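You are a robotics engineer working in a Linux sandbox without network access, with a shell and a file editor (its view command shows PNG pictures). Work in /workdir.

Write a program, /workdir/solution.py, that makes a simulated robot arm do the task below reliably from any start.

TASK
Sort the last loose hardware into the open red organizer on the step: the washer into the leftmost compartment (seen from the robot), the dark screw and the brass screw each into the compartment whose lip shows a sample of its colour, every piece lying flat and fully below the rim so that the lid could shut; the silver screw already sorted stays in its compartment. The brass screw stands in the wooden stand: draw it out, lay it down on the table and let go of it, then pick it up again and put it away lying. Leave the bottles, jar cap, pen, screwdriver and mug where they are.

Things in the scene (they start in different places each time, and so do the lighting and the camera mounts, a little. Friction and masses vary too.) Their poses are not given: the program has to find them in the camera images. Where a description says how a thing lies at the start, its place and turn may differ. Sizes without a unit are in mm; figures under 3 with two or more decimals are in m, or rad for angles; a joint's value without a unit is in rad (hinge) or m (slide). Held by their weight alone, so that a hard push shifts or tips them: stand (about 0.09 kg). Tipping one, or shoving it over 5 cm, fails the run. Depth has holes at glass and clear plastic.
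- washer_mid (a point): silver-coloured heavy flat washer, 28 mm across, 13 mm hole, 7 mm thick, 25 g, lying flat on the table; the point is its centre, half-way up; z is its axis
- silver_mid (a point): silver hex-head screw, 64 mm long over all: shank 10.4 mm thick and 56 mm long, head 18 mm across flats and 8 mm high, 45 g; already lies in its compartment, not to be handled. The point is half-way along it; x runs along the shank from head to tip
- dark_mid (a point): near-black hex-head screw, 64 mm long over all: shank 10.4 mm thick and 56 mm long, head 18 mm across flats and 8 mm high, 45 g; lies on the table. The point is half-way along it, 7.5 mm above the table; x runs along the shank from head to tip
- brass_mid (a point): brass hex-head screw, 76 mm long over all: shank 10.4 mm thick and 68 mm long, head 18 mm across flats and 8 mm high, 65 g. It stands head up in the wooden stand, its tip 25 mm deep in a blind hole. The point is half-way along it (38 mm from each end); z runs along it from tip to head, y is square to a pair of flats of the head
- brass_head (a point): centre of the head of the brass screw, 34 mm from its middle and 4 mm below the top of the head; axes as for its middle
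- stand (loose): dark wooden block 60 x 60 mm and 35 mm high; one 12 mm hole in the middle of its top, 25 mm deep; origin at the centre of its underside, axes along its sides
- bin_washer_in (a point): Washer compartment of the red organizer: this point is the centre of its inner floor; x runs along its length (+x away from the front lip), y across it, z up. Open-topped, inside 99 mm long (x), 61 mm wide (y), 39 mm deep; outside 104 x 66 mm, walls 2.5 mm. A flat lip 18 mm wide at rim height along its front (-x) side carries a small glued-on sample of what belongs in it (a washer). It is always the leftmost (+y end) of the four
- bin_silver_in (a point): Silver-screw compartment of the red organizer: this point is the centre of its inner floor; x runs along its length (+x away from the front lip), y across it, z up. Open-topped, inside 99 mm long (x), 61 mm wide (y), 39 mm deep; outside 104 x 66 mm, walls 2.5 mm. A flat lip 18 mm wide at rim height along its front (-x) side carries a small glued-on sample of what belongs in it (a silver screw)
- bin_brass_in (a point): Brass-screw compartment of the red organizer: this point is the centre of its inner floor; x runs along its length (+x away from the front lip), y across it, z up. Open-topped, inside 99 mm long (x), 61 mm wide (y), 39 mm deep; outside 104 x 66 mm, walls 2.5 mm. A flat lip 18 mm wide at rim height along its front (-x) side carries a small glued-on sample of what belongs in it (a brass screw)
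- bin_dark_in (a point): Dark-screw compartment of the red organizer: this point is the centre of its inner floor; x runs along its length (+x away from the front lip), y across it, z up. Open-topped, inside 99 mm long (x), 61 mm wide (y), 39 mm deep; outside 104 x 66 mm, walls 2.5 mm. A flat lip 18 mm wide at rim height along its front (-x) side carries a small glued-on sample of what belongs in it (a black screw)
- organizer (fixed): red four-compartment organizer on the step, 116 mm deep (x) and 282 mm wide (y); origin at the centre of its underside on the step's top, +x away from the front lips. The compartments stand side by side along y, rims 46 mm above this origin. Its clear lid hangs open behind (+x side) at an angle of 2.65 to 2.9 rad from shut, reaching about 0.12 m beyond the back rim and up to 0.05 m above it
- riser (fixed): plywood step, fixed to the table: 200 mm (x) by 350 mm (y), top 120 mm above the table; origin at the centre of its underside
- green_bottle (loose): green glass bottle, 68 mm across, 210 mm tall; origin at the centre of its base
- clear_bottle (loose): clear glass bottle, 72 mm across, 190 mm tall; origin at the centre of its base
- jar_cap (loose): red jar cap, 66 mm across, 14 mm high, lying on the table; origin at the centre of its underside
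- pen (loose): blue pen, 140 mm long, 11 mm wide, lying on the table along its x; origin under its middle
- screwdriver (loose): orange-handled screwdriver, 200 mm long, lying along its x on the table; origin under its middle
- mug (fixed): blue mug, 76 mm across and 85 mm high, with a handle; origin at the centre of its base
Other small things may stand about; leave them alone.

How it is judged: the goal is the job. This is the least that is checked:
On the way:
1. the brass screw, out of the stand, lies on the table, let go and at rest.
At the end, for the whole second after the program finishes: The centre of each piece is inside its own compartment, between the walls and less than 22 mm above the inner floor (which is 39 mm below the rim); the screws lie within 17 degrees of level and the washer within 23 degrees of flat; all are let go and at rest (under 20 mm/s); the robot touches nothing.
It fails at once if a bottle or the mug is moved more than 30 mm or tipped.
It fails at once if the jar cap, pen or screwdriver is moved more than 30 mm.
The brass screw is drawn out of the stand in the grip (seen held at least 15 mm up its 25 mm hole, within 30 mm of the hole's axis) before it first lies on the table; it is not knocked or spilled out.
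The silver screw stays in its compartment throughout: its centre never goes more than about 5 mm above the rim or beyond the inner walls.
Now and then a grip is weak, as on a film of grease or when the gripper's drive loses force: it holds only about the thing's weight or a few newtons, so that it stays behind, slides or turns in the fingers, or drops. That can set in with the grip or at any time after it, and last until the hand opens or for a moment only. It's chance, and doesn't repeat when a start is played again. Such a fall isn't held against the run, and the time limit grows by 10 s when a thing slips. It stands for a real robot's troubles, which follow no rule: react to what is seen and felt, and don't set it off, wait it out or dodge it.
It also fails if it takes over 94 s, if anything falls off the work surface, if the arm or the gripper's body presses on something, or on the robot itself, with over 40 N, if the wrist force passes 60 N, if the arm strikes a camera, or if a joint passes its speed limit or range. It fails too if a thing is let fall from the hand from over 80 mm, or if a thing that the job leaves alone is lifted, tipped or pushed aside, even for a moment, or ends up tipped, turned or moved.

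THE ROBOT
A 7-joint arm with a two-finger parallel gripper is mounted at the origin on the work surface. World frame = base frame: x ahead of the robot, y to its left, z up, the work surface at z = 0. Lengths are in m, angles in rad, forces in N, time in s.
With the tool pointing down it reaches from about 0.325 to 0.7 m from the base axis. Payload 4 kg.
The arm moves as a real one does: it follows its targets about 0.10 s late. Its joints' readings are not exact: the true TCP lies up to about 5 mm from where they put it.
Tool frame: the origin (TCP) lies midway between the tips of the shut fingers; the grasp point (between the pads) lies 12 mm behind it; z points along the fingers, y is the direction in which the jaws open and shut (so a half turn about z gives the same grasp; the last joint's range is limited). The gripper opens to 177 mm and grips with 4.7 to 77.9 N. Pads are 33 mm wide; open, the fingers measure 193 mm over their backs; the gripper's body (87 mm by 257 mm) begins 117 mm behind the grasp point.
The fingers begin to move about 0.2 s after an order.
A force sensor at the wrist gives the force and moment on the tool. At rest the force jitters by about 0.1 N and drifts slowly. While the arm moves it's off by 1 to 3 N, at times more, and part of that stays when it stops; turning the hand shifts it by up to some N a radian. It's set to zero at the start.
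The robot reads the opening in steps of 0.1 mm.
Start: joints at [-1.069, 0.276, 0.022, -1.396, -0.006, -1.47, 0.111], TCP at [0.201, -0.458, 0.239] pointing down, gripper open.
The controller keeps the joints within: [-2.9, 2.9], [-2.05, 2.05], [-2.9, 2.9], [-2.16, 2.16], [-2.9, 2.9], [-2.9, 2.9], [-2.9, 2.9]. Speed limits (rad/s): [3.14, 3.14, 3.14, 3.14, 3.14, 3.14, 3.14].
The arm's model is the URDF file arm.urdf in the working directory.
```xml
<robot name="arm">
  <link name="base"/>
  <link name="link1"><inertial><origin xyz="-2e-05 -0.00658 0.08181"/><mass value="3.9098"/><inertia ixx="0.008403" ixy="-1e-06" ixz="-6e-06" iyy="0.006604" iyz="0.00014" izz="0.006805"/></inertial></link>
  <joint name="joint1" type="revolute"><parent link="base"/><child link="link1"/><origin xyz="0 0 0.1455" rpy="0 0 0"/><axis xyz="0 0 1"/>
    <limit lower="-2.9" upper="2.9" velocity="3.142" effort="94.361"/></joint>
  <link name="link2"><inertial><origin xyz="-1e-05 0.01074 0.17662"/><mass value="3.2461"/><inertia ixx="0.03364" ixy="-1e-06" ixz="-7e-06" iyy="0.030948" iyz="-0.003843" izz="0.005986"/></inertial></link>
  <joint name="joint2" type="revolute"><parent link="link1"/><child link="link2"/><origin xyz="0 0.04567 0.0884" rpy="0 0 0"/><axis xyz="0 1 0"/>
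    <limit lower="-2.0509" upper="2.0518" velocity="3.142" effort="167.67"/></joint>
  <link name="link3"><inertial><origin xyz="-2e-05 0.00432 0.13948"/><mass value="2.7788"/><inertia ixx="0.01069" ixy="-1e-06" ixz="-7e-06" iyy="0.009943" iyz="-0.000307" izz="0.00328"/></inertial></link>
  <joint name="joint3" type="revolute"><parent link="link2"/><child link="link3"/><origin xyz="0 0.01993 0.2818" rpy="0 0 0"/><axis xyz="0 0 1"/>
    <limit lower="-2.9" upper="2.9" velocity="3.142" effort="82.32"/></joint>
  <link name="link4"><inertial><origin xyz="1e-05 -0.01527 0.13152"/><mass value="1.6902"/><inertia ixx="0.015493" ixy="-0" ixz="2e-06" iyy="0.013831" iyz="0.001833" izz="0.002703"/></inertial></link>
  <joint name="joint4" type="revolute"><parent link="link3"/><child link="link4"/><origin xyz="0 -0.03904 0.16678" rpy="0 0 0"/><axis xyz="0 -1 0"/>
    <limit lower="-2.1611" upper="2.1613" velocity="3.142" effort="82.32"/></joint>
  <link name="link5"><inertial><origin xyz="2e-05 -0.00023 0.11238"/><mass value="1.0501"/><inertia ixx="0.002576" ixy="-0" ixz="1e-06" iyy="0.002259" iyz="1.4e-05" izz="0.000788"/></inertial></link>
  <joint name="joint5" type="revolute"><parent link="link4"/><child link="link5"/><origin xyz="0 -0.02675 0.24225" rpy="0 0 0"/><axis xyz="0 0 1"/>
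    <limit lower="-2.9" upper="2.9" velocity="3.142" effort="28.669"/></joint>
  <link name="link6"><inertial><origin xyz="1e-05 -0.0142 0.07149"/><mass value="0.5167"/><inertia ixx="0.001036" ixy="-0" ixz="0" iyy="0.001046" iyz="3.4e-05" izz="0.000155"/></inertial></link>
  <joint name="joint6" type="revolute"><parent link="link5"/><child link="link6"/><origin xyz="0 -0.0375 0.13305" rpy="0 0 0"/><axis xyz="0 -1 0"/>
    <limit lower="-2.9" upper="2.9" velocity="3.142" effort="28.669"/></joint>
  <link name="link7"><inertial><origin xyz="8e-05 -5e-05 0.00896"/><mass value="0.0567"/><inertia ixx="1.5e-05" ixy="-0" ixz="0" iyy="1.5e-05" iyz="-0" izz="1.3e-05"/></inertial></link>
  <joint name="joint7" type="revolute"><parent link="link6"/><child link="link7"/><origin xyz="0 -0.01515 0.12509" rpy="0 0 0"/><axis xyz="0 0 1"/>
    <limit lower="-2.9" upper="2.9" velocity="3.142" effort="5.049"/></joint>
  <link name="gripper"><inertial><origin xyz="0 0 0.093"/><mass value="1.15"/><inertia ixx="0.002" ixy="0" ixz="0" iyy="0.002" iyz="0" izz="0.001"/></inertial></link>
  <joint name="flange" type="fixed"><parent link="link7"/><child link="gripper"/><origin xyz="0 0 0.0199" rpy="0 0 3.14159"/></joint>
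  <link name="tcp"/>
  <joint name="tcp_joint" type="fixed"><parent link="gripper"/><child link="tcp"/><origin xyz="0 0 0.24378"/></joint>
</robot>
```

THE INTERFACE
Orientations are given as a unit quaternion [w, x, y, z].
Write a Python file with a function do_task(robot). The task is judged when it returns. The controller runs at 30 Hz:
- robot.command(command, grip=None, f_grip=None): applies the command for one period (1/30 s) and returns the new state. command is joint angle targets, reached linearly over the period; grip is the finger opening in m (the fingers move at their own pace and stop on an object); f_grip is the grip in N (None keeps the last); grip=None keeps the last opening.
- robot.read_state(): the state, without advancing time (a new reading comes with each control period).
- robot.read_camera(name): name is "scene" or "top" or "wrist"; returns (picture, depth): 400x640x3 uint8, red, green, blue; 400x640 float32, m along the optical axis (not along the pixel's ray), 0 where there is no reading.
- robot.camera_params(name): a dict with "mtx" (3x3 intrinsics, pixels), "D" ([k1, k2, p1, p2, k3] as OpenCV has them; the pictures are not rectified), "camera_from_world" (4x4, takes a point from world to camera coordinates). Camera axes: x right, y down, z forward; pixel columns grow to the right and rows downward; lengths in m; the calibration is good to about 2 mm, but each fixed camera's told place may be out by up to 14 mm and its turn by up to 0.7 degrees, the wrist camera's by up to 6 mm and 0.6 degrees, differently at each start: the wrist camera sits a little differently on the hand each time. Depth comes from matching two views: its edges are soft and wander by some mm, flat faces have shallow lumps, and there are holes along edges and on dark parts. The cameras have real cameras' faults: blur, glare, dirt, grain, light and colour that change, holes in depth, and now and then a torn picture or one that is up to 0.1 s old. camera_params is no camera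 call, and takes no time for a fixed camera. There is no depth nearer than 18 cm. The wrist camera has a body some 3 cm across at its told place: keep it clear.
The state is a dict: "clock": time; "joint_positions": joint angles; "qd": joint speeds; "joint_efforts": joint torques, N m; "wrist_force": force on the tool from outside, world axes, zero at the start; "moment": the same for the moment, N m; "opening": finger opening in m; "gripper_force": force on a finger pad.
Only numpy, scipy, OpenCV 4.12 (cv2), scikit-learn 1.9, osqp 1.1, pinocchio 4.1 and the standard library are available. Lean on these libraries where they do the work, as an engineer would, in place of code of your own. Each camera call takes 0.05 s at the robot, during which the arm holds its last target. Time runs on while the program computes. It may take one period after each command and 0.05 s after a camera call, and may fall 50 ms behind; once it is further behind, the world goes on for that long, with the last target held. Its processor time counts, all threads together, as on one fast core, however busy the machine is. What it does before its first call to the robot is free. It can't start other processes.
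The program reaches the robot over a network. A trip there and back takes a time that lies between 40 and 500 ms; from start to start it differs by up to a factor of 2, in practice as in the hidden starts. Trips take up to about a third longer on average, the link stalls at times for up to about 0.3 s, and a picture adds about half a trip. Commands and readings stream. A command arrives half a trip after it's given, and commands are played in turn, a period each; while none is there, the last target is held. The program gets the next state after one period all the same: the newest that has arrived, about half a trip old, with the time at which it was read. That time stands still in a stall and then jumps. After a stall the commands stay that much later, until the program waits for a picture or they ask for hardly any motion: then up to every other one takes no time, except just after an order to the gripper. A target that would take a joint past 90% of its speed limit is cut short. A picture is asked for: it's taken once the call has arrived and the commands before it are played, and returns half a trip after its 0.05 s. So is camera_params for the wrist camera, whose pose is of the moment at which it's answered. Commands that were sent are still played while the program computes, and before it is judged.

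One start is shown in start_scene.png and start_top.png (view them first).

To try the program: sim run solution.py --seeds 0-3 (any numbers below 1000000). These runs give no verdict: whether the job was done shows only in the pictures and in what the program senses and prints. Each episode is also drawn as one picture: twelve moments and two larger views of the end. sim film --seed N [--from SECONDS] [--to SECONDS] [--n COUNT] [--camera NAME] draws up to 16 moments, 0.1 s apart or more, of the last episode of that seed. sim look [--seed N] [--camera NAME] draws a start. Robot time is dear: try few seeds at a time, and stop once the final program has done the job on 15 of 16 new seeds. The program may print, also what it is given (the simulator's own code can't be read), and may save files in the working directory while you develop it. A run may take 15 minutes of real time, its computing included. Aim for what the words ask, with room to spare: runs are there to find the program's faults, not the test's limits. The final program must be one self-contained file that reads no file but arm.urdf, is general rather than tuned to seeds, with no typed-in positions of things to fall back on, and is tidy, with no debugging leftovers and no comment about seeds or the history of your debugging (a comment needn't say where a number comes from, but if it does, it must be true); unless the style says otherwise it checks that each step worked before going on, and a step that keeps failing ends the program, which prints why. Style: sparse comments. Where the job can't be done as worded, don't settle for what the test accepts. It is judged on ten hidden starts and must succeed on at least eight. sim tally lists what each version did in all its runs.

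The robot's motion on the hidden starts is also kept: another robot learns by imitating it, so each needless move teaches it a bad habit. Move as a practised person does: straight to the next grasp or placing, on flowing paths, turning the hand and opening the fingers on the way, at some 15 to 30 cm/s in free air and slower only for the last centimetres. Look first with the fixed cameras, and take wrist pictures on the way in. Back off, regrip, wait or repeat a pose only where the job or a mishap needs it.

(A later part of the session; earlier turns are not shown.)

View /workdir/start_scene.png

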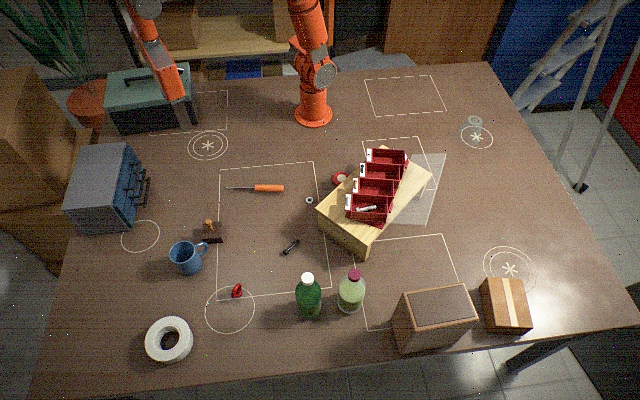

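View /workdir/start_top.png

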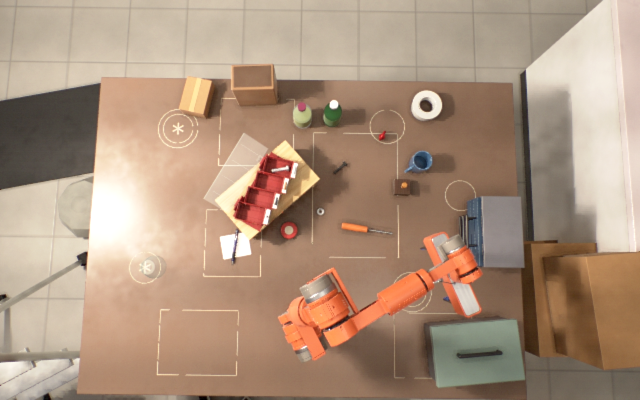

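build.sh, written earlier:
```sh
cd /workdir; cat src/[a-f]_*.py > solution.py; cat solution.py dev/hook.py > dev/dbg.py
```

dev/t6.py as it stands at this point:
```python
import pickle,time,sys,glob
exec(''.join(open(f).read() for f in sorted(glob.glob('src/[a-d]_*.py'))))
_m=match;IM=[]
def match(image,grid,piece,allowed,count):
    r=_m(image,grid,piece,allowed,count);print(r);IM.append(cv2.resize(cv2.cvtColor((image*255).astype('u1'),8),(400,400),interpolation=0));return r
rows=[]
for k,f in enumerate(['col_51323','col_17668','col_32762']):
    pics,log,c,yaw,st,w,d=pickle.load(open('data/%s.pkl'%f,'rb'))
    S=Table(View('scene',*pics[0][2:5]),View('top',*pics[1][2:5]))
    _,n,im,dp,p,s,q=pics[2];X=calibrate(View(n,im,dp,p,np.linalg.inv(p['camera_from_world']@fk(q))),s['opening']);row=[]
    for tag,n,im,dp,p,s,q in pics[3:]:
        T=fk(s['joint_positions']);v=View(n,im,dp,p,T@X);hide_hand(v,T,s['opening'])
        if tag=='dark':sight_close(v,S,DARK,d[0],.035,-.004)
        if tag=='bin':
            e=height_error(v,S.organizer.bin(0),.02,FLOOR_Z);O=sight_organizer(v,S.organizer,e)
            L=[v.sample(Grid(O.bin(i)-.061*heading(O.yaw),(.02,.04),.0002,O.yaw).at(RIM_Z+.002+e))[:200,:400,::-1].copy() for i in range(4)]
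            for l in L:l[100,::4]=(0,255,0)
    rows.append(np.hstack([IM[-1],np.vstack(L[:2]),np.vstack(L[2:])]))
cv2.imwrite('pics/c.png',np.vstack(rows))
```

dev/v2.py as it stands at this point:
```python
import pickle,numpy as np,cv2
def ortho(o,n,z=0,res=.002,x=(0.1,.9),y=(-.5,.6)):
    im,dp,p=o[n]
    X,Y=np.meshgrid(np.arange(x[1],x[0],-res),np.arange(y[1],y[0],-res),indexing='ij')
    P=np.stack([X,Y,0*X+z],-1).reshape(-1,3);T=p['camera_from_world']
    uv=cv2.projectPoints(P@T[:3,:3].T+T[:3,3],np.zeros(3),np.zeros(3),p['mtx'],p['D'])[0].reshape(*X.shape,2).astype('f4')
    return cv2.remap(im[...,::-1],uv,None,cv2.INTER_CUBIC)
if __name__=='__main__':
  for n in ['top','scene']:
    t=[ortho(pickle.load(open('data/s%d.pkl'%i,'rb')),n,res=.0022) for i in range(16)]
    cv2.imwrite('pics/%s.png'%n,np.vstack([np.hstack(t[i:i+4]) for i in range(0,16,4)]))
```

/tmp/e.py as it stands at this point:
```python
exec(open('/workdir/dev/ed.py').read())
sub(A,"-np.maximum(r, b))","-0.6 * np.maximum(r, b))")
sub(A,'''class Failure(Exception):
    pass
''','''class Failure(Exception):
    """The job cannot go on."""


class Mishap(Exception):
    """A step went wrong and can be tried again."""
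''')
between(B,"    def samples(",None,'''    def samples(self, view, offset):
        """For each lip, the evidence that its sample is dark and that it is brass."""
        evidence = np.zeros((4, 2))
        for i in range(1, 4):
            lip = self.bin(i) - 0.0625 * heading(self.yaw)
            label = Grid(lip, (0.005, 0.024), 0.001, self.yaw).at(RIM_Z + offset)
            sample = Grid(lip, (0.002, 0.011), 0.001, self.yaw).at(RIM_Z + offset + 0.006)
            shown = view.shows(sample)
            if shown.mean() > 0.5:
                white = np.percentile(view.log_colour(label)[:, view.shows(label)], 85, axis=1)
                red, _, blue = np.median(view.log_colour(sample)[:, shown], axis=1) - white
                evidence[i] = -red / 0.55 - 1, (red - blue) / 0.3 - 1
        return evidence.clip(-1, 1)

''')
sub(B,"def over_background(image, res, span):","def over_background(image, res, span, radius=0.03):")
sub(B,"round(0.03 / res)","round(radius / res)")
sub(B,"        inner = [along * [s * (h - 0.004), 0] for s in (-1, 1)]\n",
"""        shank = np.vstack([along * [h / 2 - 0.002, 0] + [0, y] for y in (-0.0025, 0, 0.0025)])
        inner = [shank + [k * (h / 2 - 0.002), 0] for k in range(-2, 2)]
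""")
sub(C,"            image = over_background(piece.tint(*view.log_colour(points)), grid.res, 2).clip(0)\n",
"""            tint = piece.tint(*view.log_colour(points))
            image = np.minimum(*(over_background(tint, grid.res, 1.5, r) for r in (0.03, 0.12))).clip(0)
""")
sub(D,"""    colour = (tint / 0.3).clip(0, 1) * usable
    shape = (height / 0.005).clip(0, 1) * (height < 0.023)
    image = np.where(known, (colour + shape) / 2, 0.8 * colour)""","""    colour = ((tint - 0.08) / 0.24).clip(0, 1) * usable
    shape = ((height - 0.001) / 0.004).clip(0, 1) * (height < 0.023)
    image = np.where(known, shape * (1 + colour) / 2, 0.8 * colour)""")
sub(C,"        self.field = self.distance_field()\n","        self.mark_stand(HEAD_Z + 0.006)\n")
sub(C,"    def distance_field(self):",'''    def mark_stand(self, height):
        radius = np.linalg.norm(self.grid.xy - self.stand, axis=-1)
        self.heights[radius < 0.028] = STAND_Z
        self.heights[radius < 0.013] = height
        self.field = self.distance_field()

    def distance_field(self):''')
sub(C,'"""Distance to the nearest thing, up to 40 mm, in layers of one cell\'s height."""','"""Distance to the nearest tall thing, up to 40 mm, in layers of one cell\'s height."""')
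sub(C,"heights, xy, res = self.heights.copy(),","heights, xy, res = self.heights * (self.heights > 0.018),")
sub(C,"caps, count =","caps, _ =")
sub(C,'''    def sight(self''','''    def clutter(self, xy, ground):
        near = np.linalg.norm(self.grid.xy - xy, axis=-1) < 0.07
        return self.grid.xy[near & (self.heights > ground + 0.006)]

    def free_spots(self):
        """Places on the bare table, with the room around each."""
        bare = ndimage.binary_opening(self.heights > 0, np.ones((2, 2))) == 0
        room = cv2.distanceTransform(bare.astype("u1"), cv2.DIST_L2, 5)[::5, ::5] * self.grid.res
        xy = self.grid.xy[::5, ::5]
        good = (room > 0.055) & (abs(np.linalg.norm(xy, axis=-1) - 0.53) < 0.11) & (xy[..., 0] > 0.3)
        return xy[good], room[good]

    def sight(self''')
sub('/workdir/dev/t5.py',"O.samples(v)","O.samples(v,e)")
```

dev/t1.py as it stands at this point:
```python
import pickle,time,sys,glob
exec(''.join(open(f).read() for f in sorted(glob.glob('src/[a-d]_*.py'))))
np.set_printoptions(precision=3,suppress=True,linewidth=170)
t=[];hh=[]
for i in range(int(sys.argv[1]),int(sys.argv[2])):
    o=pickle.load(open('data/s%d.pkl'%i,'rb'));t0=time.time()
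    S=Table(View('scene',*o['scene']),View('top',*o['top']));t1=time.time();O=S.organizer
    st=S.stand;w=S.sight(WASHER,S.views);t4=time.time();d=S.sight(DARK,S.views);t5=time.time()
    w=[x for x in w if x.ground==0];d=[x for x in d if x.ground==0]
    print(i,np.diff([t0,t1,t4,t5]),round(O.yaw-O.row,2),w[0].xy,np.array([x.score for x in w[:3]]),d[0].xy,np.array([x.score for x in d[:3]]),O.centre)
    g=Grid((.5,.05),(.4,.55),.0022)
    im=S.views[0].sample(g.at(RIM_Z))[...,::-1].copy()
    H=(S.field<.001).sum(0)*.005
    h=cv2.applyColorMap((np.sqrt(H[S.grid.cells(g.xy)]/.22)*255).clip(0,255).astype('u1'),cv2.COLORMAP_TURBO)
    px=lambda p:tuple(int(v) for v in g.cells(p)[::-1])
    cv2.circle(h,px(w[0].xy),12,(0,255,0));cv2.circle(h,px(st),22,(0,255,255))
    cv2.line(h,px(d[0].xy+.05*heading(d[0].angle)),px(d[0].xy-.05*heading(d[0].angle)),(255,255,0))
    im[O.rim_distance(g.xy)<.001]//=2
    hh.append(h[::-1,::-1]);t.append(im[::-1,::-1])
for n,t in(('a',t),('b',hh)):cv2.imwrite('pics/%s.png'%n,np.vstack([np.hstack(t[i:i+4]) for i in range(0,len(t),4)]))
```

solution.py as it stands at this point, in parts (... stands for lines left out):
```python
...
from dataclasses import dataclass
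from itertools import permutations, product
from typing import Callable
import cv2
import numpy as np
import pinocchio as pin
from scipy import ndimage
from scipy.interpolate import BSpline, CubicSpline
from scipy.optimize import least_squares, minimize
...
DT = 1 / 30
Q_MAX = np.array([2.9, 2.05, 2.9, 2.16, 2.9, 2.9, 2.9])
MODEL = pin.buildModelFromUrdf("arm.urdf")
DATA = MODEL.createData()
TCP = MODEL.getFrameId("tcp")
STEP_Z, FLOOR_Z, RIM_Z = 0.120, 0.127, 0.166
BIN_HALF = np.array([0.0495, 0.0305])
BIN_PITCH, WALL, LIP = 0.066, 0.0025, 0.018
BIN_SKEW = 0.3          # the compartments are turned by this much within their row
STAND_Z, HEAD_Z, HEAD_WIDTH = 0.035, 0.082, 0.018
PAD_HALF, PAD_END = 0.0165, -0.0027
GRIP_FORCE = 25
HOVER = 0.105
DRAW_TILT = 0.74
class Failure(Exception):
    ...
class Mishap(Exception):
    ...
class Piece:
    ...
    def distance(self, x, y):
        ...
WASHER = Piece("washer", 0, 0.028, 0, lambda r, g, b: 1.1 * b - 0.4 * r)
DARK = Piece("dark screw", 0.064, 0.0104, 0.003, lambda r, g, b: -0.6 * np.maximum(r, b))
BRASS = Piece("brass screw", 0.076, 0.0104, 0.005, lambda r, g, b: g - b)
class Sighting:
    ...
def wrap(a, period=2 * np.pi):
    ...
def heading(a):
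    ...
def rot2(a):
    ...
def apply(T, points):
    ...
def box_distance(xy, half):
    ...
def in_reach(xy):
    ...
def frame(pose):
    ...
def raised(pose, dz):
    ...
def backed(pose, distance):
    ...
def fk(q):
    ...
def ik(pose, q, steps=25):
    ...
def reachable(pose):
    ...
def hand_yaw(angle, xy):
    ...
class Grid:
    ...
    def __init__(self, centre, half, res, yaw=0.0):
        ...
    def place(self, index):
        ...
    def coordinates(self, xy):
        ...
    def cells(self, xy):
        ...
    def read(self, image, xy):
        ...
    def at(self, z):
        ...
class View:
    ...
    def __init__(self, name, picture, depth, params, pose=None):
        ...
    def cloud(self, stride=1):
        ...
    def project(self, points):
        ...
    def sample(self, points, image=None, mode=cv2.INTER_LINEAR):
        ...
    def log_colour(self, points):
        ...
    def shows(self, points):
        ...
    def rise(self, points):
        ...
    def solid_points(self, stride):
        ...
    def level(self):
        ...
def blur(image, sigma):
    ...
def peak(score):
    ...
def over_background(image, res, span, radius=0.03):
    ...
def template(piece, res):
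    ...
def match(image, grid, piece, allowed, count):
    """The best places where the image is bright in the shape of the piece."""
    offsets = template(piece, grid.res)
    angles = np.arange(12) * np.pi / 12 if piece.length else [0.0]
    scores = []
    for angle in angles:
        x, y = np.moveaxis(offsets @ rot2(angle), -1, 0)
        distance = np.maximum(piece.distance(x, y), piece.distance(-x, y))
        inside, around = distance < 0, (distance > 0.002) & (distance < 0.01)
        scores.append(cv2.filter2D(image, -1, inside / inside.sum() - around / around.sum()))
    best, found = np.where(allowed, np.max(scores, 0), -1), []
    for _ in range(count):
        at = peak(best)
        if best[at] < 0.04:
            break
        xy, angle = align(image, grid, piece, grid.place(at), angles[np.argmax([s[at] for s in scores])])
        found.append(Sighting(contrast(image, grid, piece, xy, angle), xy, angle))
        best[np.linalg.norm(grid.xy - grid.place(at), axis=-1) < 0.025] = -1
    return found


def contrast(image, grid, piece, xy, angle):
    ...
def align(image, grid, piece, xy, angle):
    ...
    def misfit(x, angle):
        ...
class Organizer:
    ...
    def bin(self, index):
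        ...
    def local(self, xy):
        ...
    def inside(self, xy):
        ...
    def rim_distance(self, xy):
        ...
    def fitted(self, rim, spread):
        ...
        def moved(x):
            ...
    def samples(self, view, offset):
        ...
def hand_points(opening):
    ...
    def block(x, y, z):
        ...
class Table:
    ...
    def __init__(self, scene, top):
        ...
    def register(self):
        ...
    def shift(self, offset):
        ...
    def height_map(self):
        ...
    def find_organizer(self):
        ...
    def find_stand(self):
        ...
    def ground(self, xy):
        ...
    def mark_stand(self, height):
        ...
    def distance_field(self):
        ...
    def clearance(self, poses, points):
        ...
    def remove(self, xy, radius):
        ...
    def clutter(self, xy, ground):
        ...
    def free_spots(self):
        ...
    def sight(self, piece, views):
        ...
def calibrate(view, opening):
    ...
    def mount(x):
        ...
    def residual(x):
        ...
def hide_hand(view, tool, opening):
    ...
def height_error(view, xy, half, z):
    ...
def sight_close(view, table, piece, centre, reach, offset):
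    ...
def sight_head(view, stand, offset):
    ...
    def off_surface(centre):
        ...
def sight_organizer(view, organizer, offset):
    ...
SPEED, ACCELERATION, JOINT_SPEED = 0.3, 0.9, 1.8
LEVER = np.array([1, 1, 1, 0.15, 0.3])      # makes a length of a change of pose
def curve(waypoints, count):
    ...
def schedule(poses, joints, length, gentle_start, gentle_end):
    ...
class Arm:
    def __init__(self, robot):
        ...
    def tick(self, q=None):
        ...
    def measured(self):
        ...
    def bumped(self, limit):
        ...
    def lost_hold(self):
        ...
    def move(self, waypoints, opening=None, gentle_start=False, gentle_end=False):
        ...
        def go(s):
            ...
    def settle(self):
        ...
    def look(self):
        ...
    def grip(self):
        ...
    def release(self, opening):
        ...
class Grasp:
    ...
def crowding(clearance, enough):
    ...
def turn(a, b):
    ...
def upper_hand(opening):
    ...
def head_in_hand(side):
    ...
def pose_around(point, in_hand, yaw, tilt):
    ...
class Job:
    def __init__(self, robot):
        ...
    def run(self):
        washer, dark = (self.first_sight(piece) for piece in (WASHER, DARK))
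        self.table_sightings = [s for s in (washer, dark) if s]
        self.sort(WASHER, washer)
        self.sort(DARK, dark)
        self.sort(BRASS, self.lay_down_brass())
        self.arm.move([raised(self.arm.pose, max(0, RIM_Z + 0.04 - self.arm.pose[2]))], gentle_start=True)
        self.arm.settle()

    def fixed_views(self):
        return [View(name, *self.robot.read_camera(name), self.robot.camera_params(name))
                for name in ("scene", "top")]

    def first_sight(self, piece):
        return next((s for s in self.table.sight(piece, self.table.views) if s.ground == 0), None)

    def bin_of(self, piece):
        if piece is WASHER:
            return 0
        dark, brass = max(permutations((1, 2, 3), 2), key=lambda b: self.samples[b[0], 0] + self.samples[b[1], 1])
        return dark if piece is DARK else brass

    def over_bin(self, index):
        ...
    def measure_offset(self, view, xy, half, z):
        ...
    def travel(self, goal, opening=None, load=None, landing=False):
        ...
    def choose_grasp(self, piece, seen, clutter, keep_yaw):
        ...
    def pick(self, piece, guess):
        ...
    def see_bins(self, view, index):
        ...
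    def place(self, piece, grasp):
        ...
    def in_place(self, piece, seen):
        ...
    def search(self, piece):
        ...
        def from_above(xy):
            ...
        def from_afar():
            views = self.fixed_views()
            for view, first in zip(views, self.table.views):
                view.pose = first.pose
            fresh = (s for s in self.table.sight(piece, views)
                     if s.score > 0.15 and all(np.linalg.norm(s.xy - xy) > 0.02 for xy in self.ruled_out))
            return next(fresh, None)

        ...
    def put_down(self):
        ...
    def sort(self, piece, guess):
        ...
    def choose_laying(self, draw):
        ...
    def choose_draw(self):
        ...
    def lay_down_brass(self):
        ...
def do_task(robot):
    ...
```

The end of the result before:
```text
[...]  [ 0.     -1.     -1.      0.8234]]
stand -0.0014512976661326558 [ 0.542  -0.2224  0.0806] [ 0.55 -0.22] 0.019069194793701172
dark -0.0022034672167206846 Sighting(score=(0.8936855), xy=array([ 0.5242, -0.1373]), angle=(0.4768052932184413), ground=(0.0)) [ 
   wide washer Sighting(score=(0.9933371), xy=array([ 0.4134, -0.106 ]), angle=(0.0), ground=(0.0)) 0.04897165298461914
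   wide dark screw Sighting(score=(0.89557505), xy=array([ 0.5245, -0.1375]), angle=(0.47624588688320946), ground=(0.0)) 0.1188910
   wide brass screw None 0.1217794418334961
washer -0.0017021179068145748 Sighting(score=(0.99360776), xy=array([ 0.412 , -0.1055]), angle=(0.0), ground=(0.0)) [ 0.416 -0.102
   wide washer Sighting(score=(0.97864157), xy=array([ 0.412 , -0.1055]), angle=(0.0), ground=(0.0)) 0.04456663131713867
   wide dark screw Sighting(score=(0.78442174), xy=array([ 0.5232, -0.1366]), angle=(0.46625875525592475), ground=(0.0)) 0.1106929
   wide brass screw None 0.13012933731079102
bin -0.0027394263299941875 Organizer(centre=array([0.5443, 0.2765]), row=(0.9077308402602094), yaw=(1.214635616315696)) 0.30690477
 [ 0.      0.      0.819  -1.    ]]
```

```bash
cd /workdir; cat > dev/t7.py <<'E'
import pickle,time,sys,glob
exec(''.join(open(f).read() for f in sorted(glob.glob('src/[a-d]_*.py'))))
_m=match;R=[]
def match(image,grid,piece,allowed,count):
    r=_m(image,grid,piece,allowed,count);R.append((image,grid,r));return r
rows=[]
for i in [0,2,5,7,8,10,11,12]:
    o=pickle.load(open('data/s%d.pkl'%i,'rb'));S=Table(View('scene',*o['scene']),View('top',*o['top']));R.clear()
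    d=[x for x in S.sight(DARK,S.views) if x.ground==0];row=[]
    for x in (d+d)[:2]:
        g=Grid(x.xy,.08,.001)
        for v,(im,G,r) in zip(S.views,R):
            e=cv2.cvtColor((G.read(im,g.xy)*400).clip(0,255).astype('u1'),8)
            for s in r:
                if np.linalg.norm(s.xy-x.xy)<.04:
                    cv2.putText(e,'%.2f'%s.score,(2,15+r.index(s)*14),0,.45,(0,255,0));cv2.line(e,*[tuple(int(k) for k in g.cells(s.xy+t*heading(s.angle))[::-1]) for t in(-.032,.032)],(0,0,255))
            row+=[v.sample(g.at(.006))[...,::-1],e]
    rows.append(np.hstack(row))
cv2.imwrite('pics/c.png',np.vstack(rows))
E
python dev/t7.py
```

View /workdir/pics/c.png

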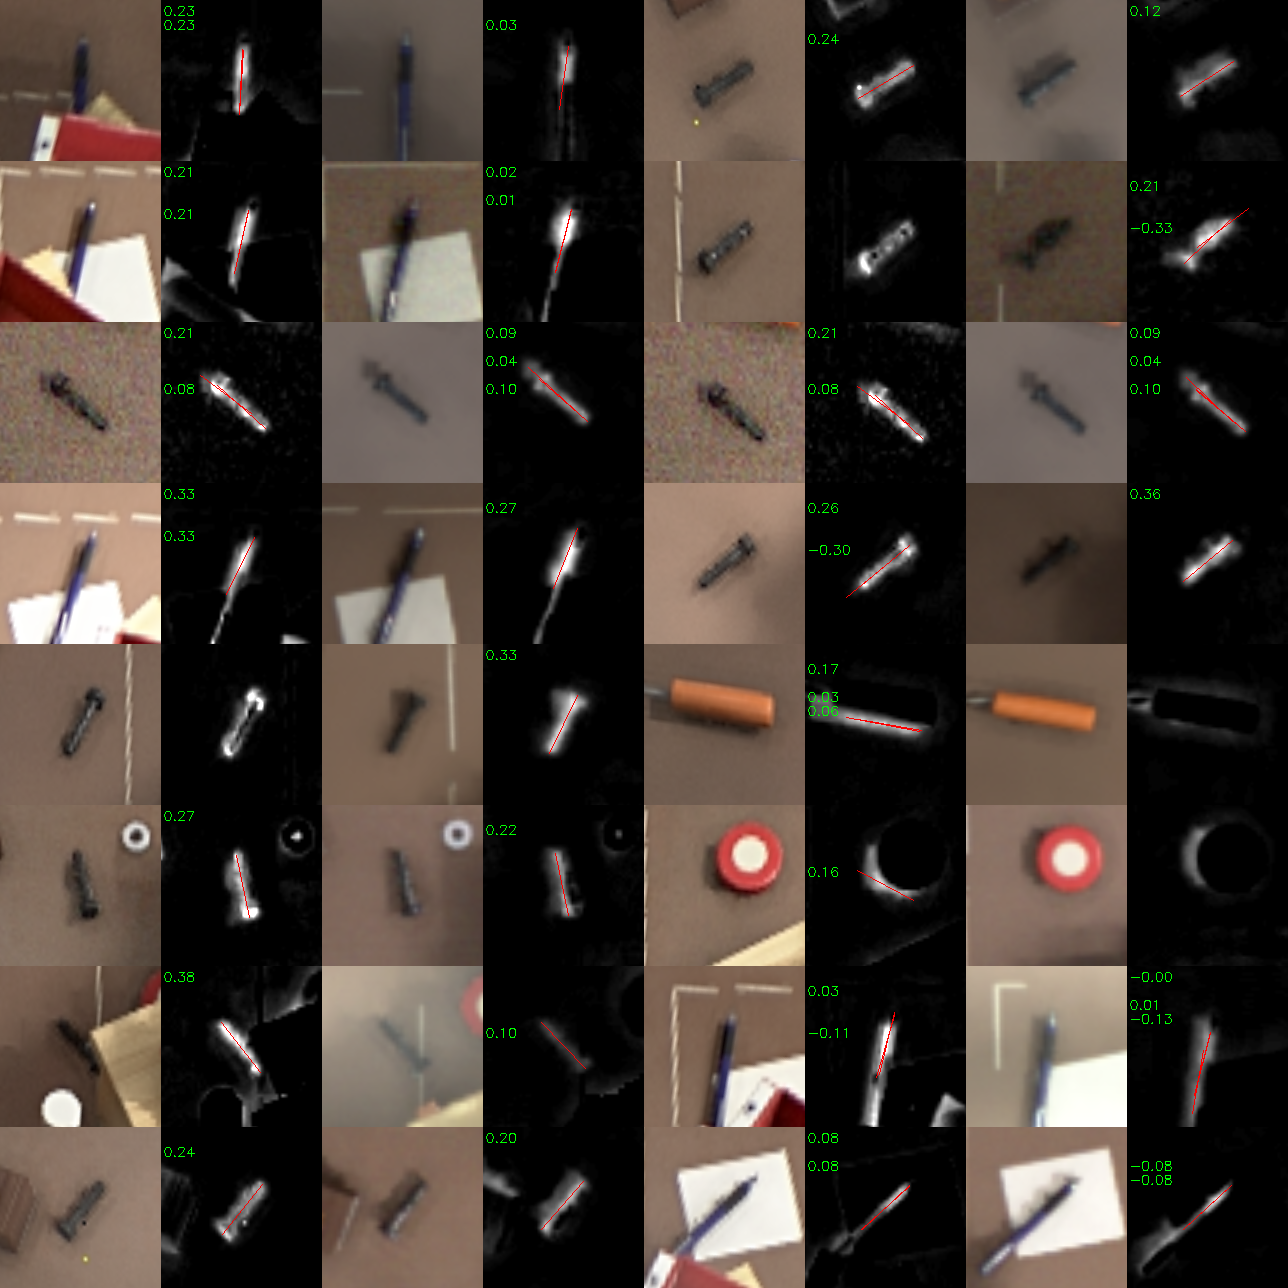

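```bash
cd /workdir; cat > /tmp/e.py <<'E'
exec(open('/workdir/dev/ed.py').read())
sub(A,"-0.6 * np.maximum(r, b))","-0.55 * r)")
sub(B,"axis=-1) < 0.025] = -1","axis=-1) < 0.04] = -1")
between(C,"    def sight(self",None,'''    def sight(self, piece, views, highest):
        """Where the fixed cameras see the piece on ground up to some height, likeliest first."""
        grid = Grid((0.44, 0), (0.34, 0.6), 0.003 if piece.length else 0.002)
        ground, evidence, found = self.ground(grid.xy), [], []
        points = grid.at(ground + 0.006)
        allowed = in_reach(grid.xy) & (ground <= highest) & (self.heights[self.grid.cells(grid.xy)] < ground + 0.025)
        for view in views:
            tint = piece.tint(*view.log_colour(points))
            image = np.minimum(*(over_background(tint, grid.res, 1.5, r) for r in (0.03, 0.12))).clip(0)
            shown = blur((abs(view.rise(points)) < 0.025).astype("f4"), 0.005 / grid.res)
            evidence.append((image, shown))
            found += match(image, grid, piece, allowed & (shown > 0.5), 4)
        found = [s for s in found if s.score > 0.02]
        for s in found:
            span = s.xy + np.linspace(-1, 1, 9)[:, None] * (piece.length / 2 + 0.015) * heading(s.angle)
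            s.score, s.ground = 0, ground[grid.cells(s.xy)]
            for image, shown in evidence:
                trust = 1 if grid.read(shown, span).min() > 0.4 else 0.3
                s.score += trust * contrast(image, grid, piece, *align(image, grid, piece, s.xy, s.angle)).clip(-0.05)
        return sorted(found, key=lambda s: -s.score)
''')
sub(F,'''        washer, dark = (self.first_sight(piece) for piece in (WASHER, DARK))
        self.table_sightings = [s for s in (washer, dark) if s]
''','''        washer, dark = (next(iter(self.table.sight(piece, self.table.views, 0)), None) for piece in (WASHER, DARK))
''')
between(F,"    def first_sight","    def bin_of","")
sub(F,"self.table.sight(piece, views)","self.table.sight(piece, views, FLOOR_Z)")
sub('/workdir/dev/t1.py',"w=S.sight(WASHER,S.views)","w=S.sight(WASHER,S.views,0)")
sub('/workdir/dev/t1.py',"d=S.sight(DARK,S.views)","d=S.sight(DARK,S.views,0)")
sub('/workdir/dev/t1.py',"w=[x for x in w if x.ground==0];d=[x for x in d if x.ground==0]","w,d=[a[:1]+[x for x in a if np.linalg.norm(x.xy-a[0].xy)>.02] for a in(w,d)]")
E
python /tmp/e.py; sh dev/build.sh; export OMP_NUM_THREADS=1; python dev/t1.py 0 16; python dev/t5.py | sed 's/np.float[0-9]*//g' | cut -c1-100 | grep dark
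```

```text
0 [0.264 0.171 0.283] 0.31 [ 0.498 -0.019] [1.024] [ 0.572 -0.222] [0.338 0.197 0.193] [0.474 0.3  ]
1 [0.155 0.156 0.267] 0.31 [ 0.516 -0.135] [1.133] [ 0.426 -0.174] [0.606 0.191 0.036] [0.585 0.23 ]
2 [0.165 0.164 0.28 ] 0.3 [ 0.462 -0.14 ] [0.734] [ 0.384 -0.322] [0.32  0.203 0.201] [0.52  0.085]
3 [0.159 0.167 0.267] 0.3 [ 0.481 -0.199] [1.206] [ 0.386 -0.235] [0.579 0.1   0.038] [0.573 0.233]
4 [0.162 0.158 0.253] 0.34 [ 0.499 -0.079] [1.177] [ 0.471 -0.196] [0.593 0.376 0.043] [0.548 0.265]
5 [0.147 0.151 0.264] 0.3 [ 0.457 -0.075] [1.104] [ 0.428 -0.226] [0.309 0.137 0.133] [0.608 0.207]
6 [0.155 0.166 0.259] 0.3 [ 0.433 -0.18 ] [1.18] [ 0.578 -0.275] [0.465 0.067 0.055] [0.522 0.111]
7 [0.159 0.162 0.309] 0.31 [ 0.49  -0.077] [1.225] [ 0.606 -0.122] [0.573 0.354 0.294] [0.564 0.238]
8 [0.154 0.174 0.28 ] 0.31 [ 0.508 -0.249] [1.178 0.04 ] [ 0.429 -0.076] [0.48  0.168 0.106] [0.544 0.222]
9 [0.15  0.168 0.283] 0.3 [ 0.414 -0.102] [1.136] [ 0.526 -0.136] [0.579 0.326 0.309] [0.551 0.283]
10 [0.153 0.175 0.257] 0.31 [ 0.52  -0.091] [1.253] [ 0.57  -0.145] [0.456 0.248 0.004] [0.571 0.211]
11 [0.149 0.164 0.22 ] 0.3 [ 0.563 -0.113] [0.3] [ 0.45  -0.053] [0.199] [0.523 0.17 ]
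12 [0.154 0.164 0.292] 0.31 [ 0.427 -0.104] [1.03] [ 0.576 -0.274] [0.411 0.176 0.175] [0.593 0.139]
13 [0.165 0.182 0.263] 0.3 [ 0.456 -0.092] [1.155] [ 0.46  -0.001] [0.496 0.071 0.018] [0.563 0.361]
14 [0.151 0.163 0.254] 0.31 [ 0.485 -0.023] [0.749] [ 0.459 -0.21 ] [0.766 0.145 0.008] [0.553 0.208]
15 [0.154 0.162 0.255] 0.32 [ 0.599 -0.225] [1.146] [ 0.508 -0.172] [0.554 0.101 0.069] [0.599 0.238]
dark -0.003374652973887801 Sighting(score=(0.89402544), xy=array([ 0.4192, -0.1676]), angle=(4.78225
   wide dark screw Sighting(score=(0.9082545), xy=array([ 0.4193, -0.1674]), angle=(4.78429222127632
   wide dark screw None 0.11974549293518066
dark -0.0042157277383514 Sighting(score=(0.6901394), xy=array([ 0.5724, -0.2222]), angle=(2.17347473
   wide dark screw Sighting(score=(0.69229114), xy=array([ 0.5727, -0.2224]), angle=(2.1728343607316
   wide dark screw Sighting(score=(0.7216681), xy=array([ 0.5713, -0.2206]), angle=(2.15917258077163
dark -0.0022034672167206846 Sighting(score=(0.8583034), xy=array([ 0.5246, -0.1375]), angle=(0.47593
   wide dark screw Sighting(score=(0.86850256), xy=array([ 0.5245, -0.1375]), angle=(0.4762458868832
   wide dark screw Sighting(score=(0.7670713), xy=array([ 0.5232, -0.1367]), angle=(0.46938128529246
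```

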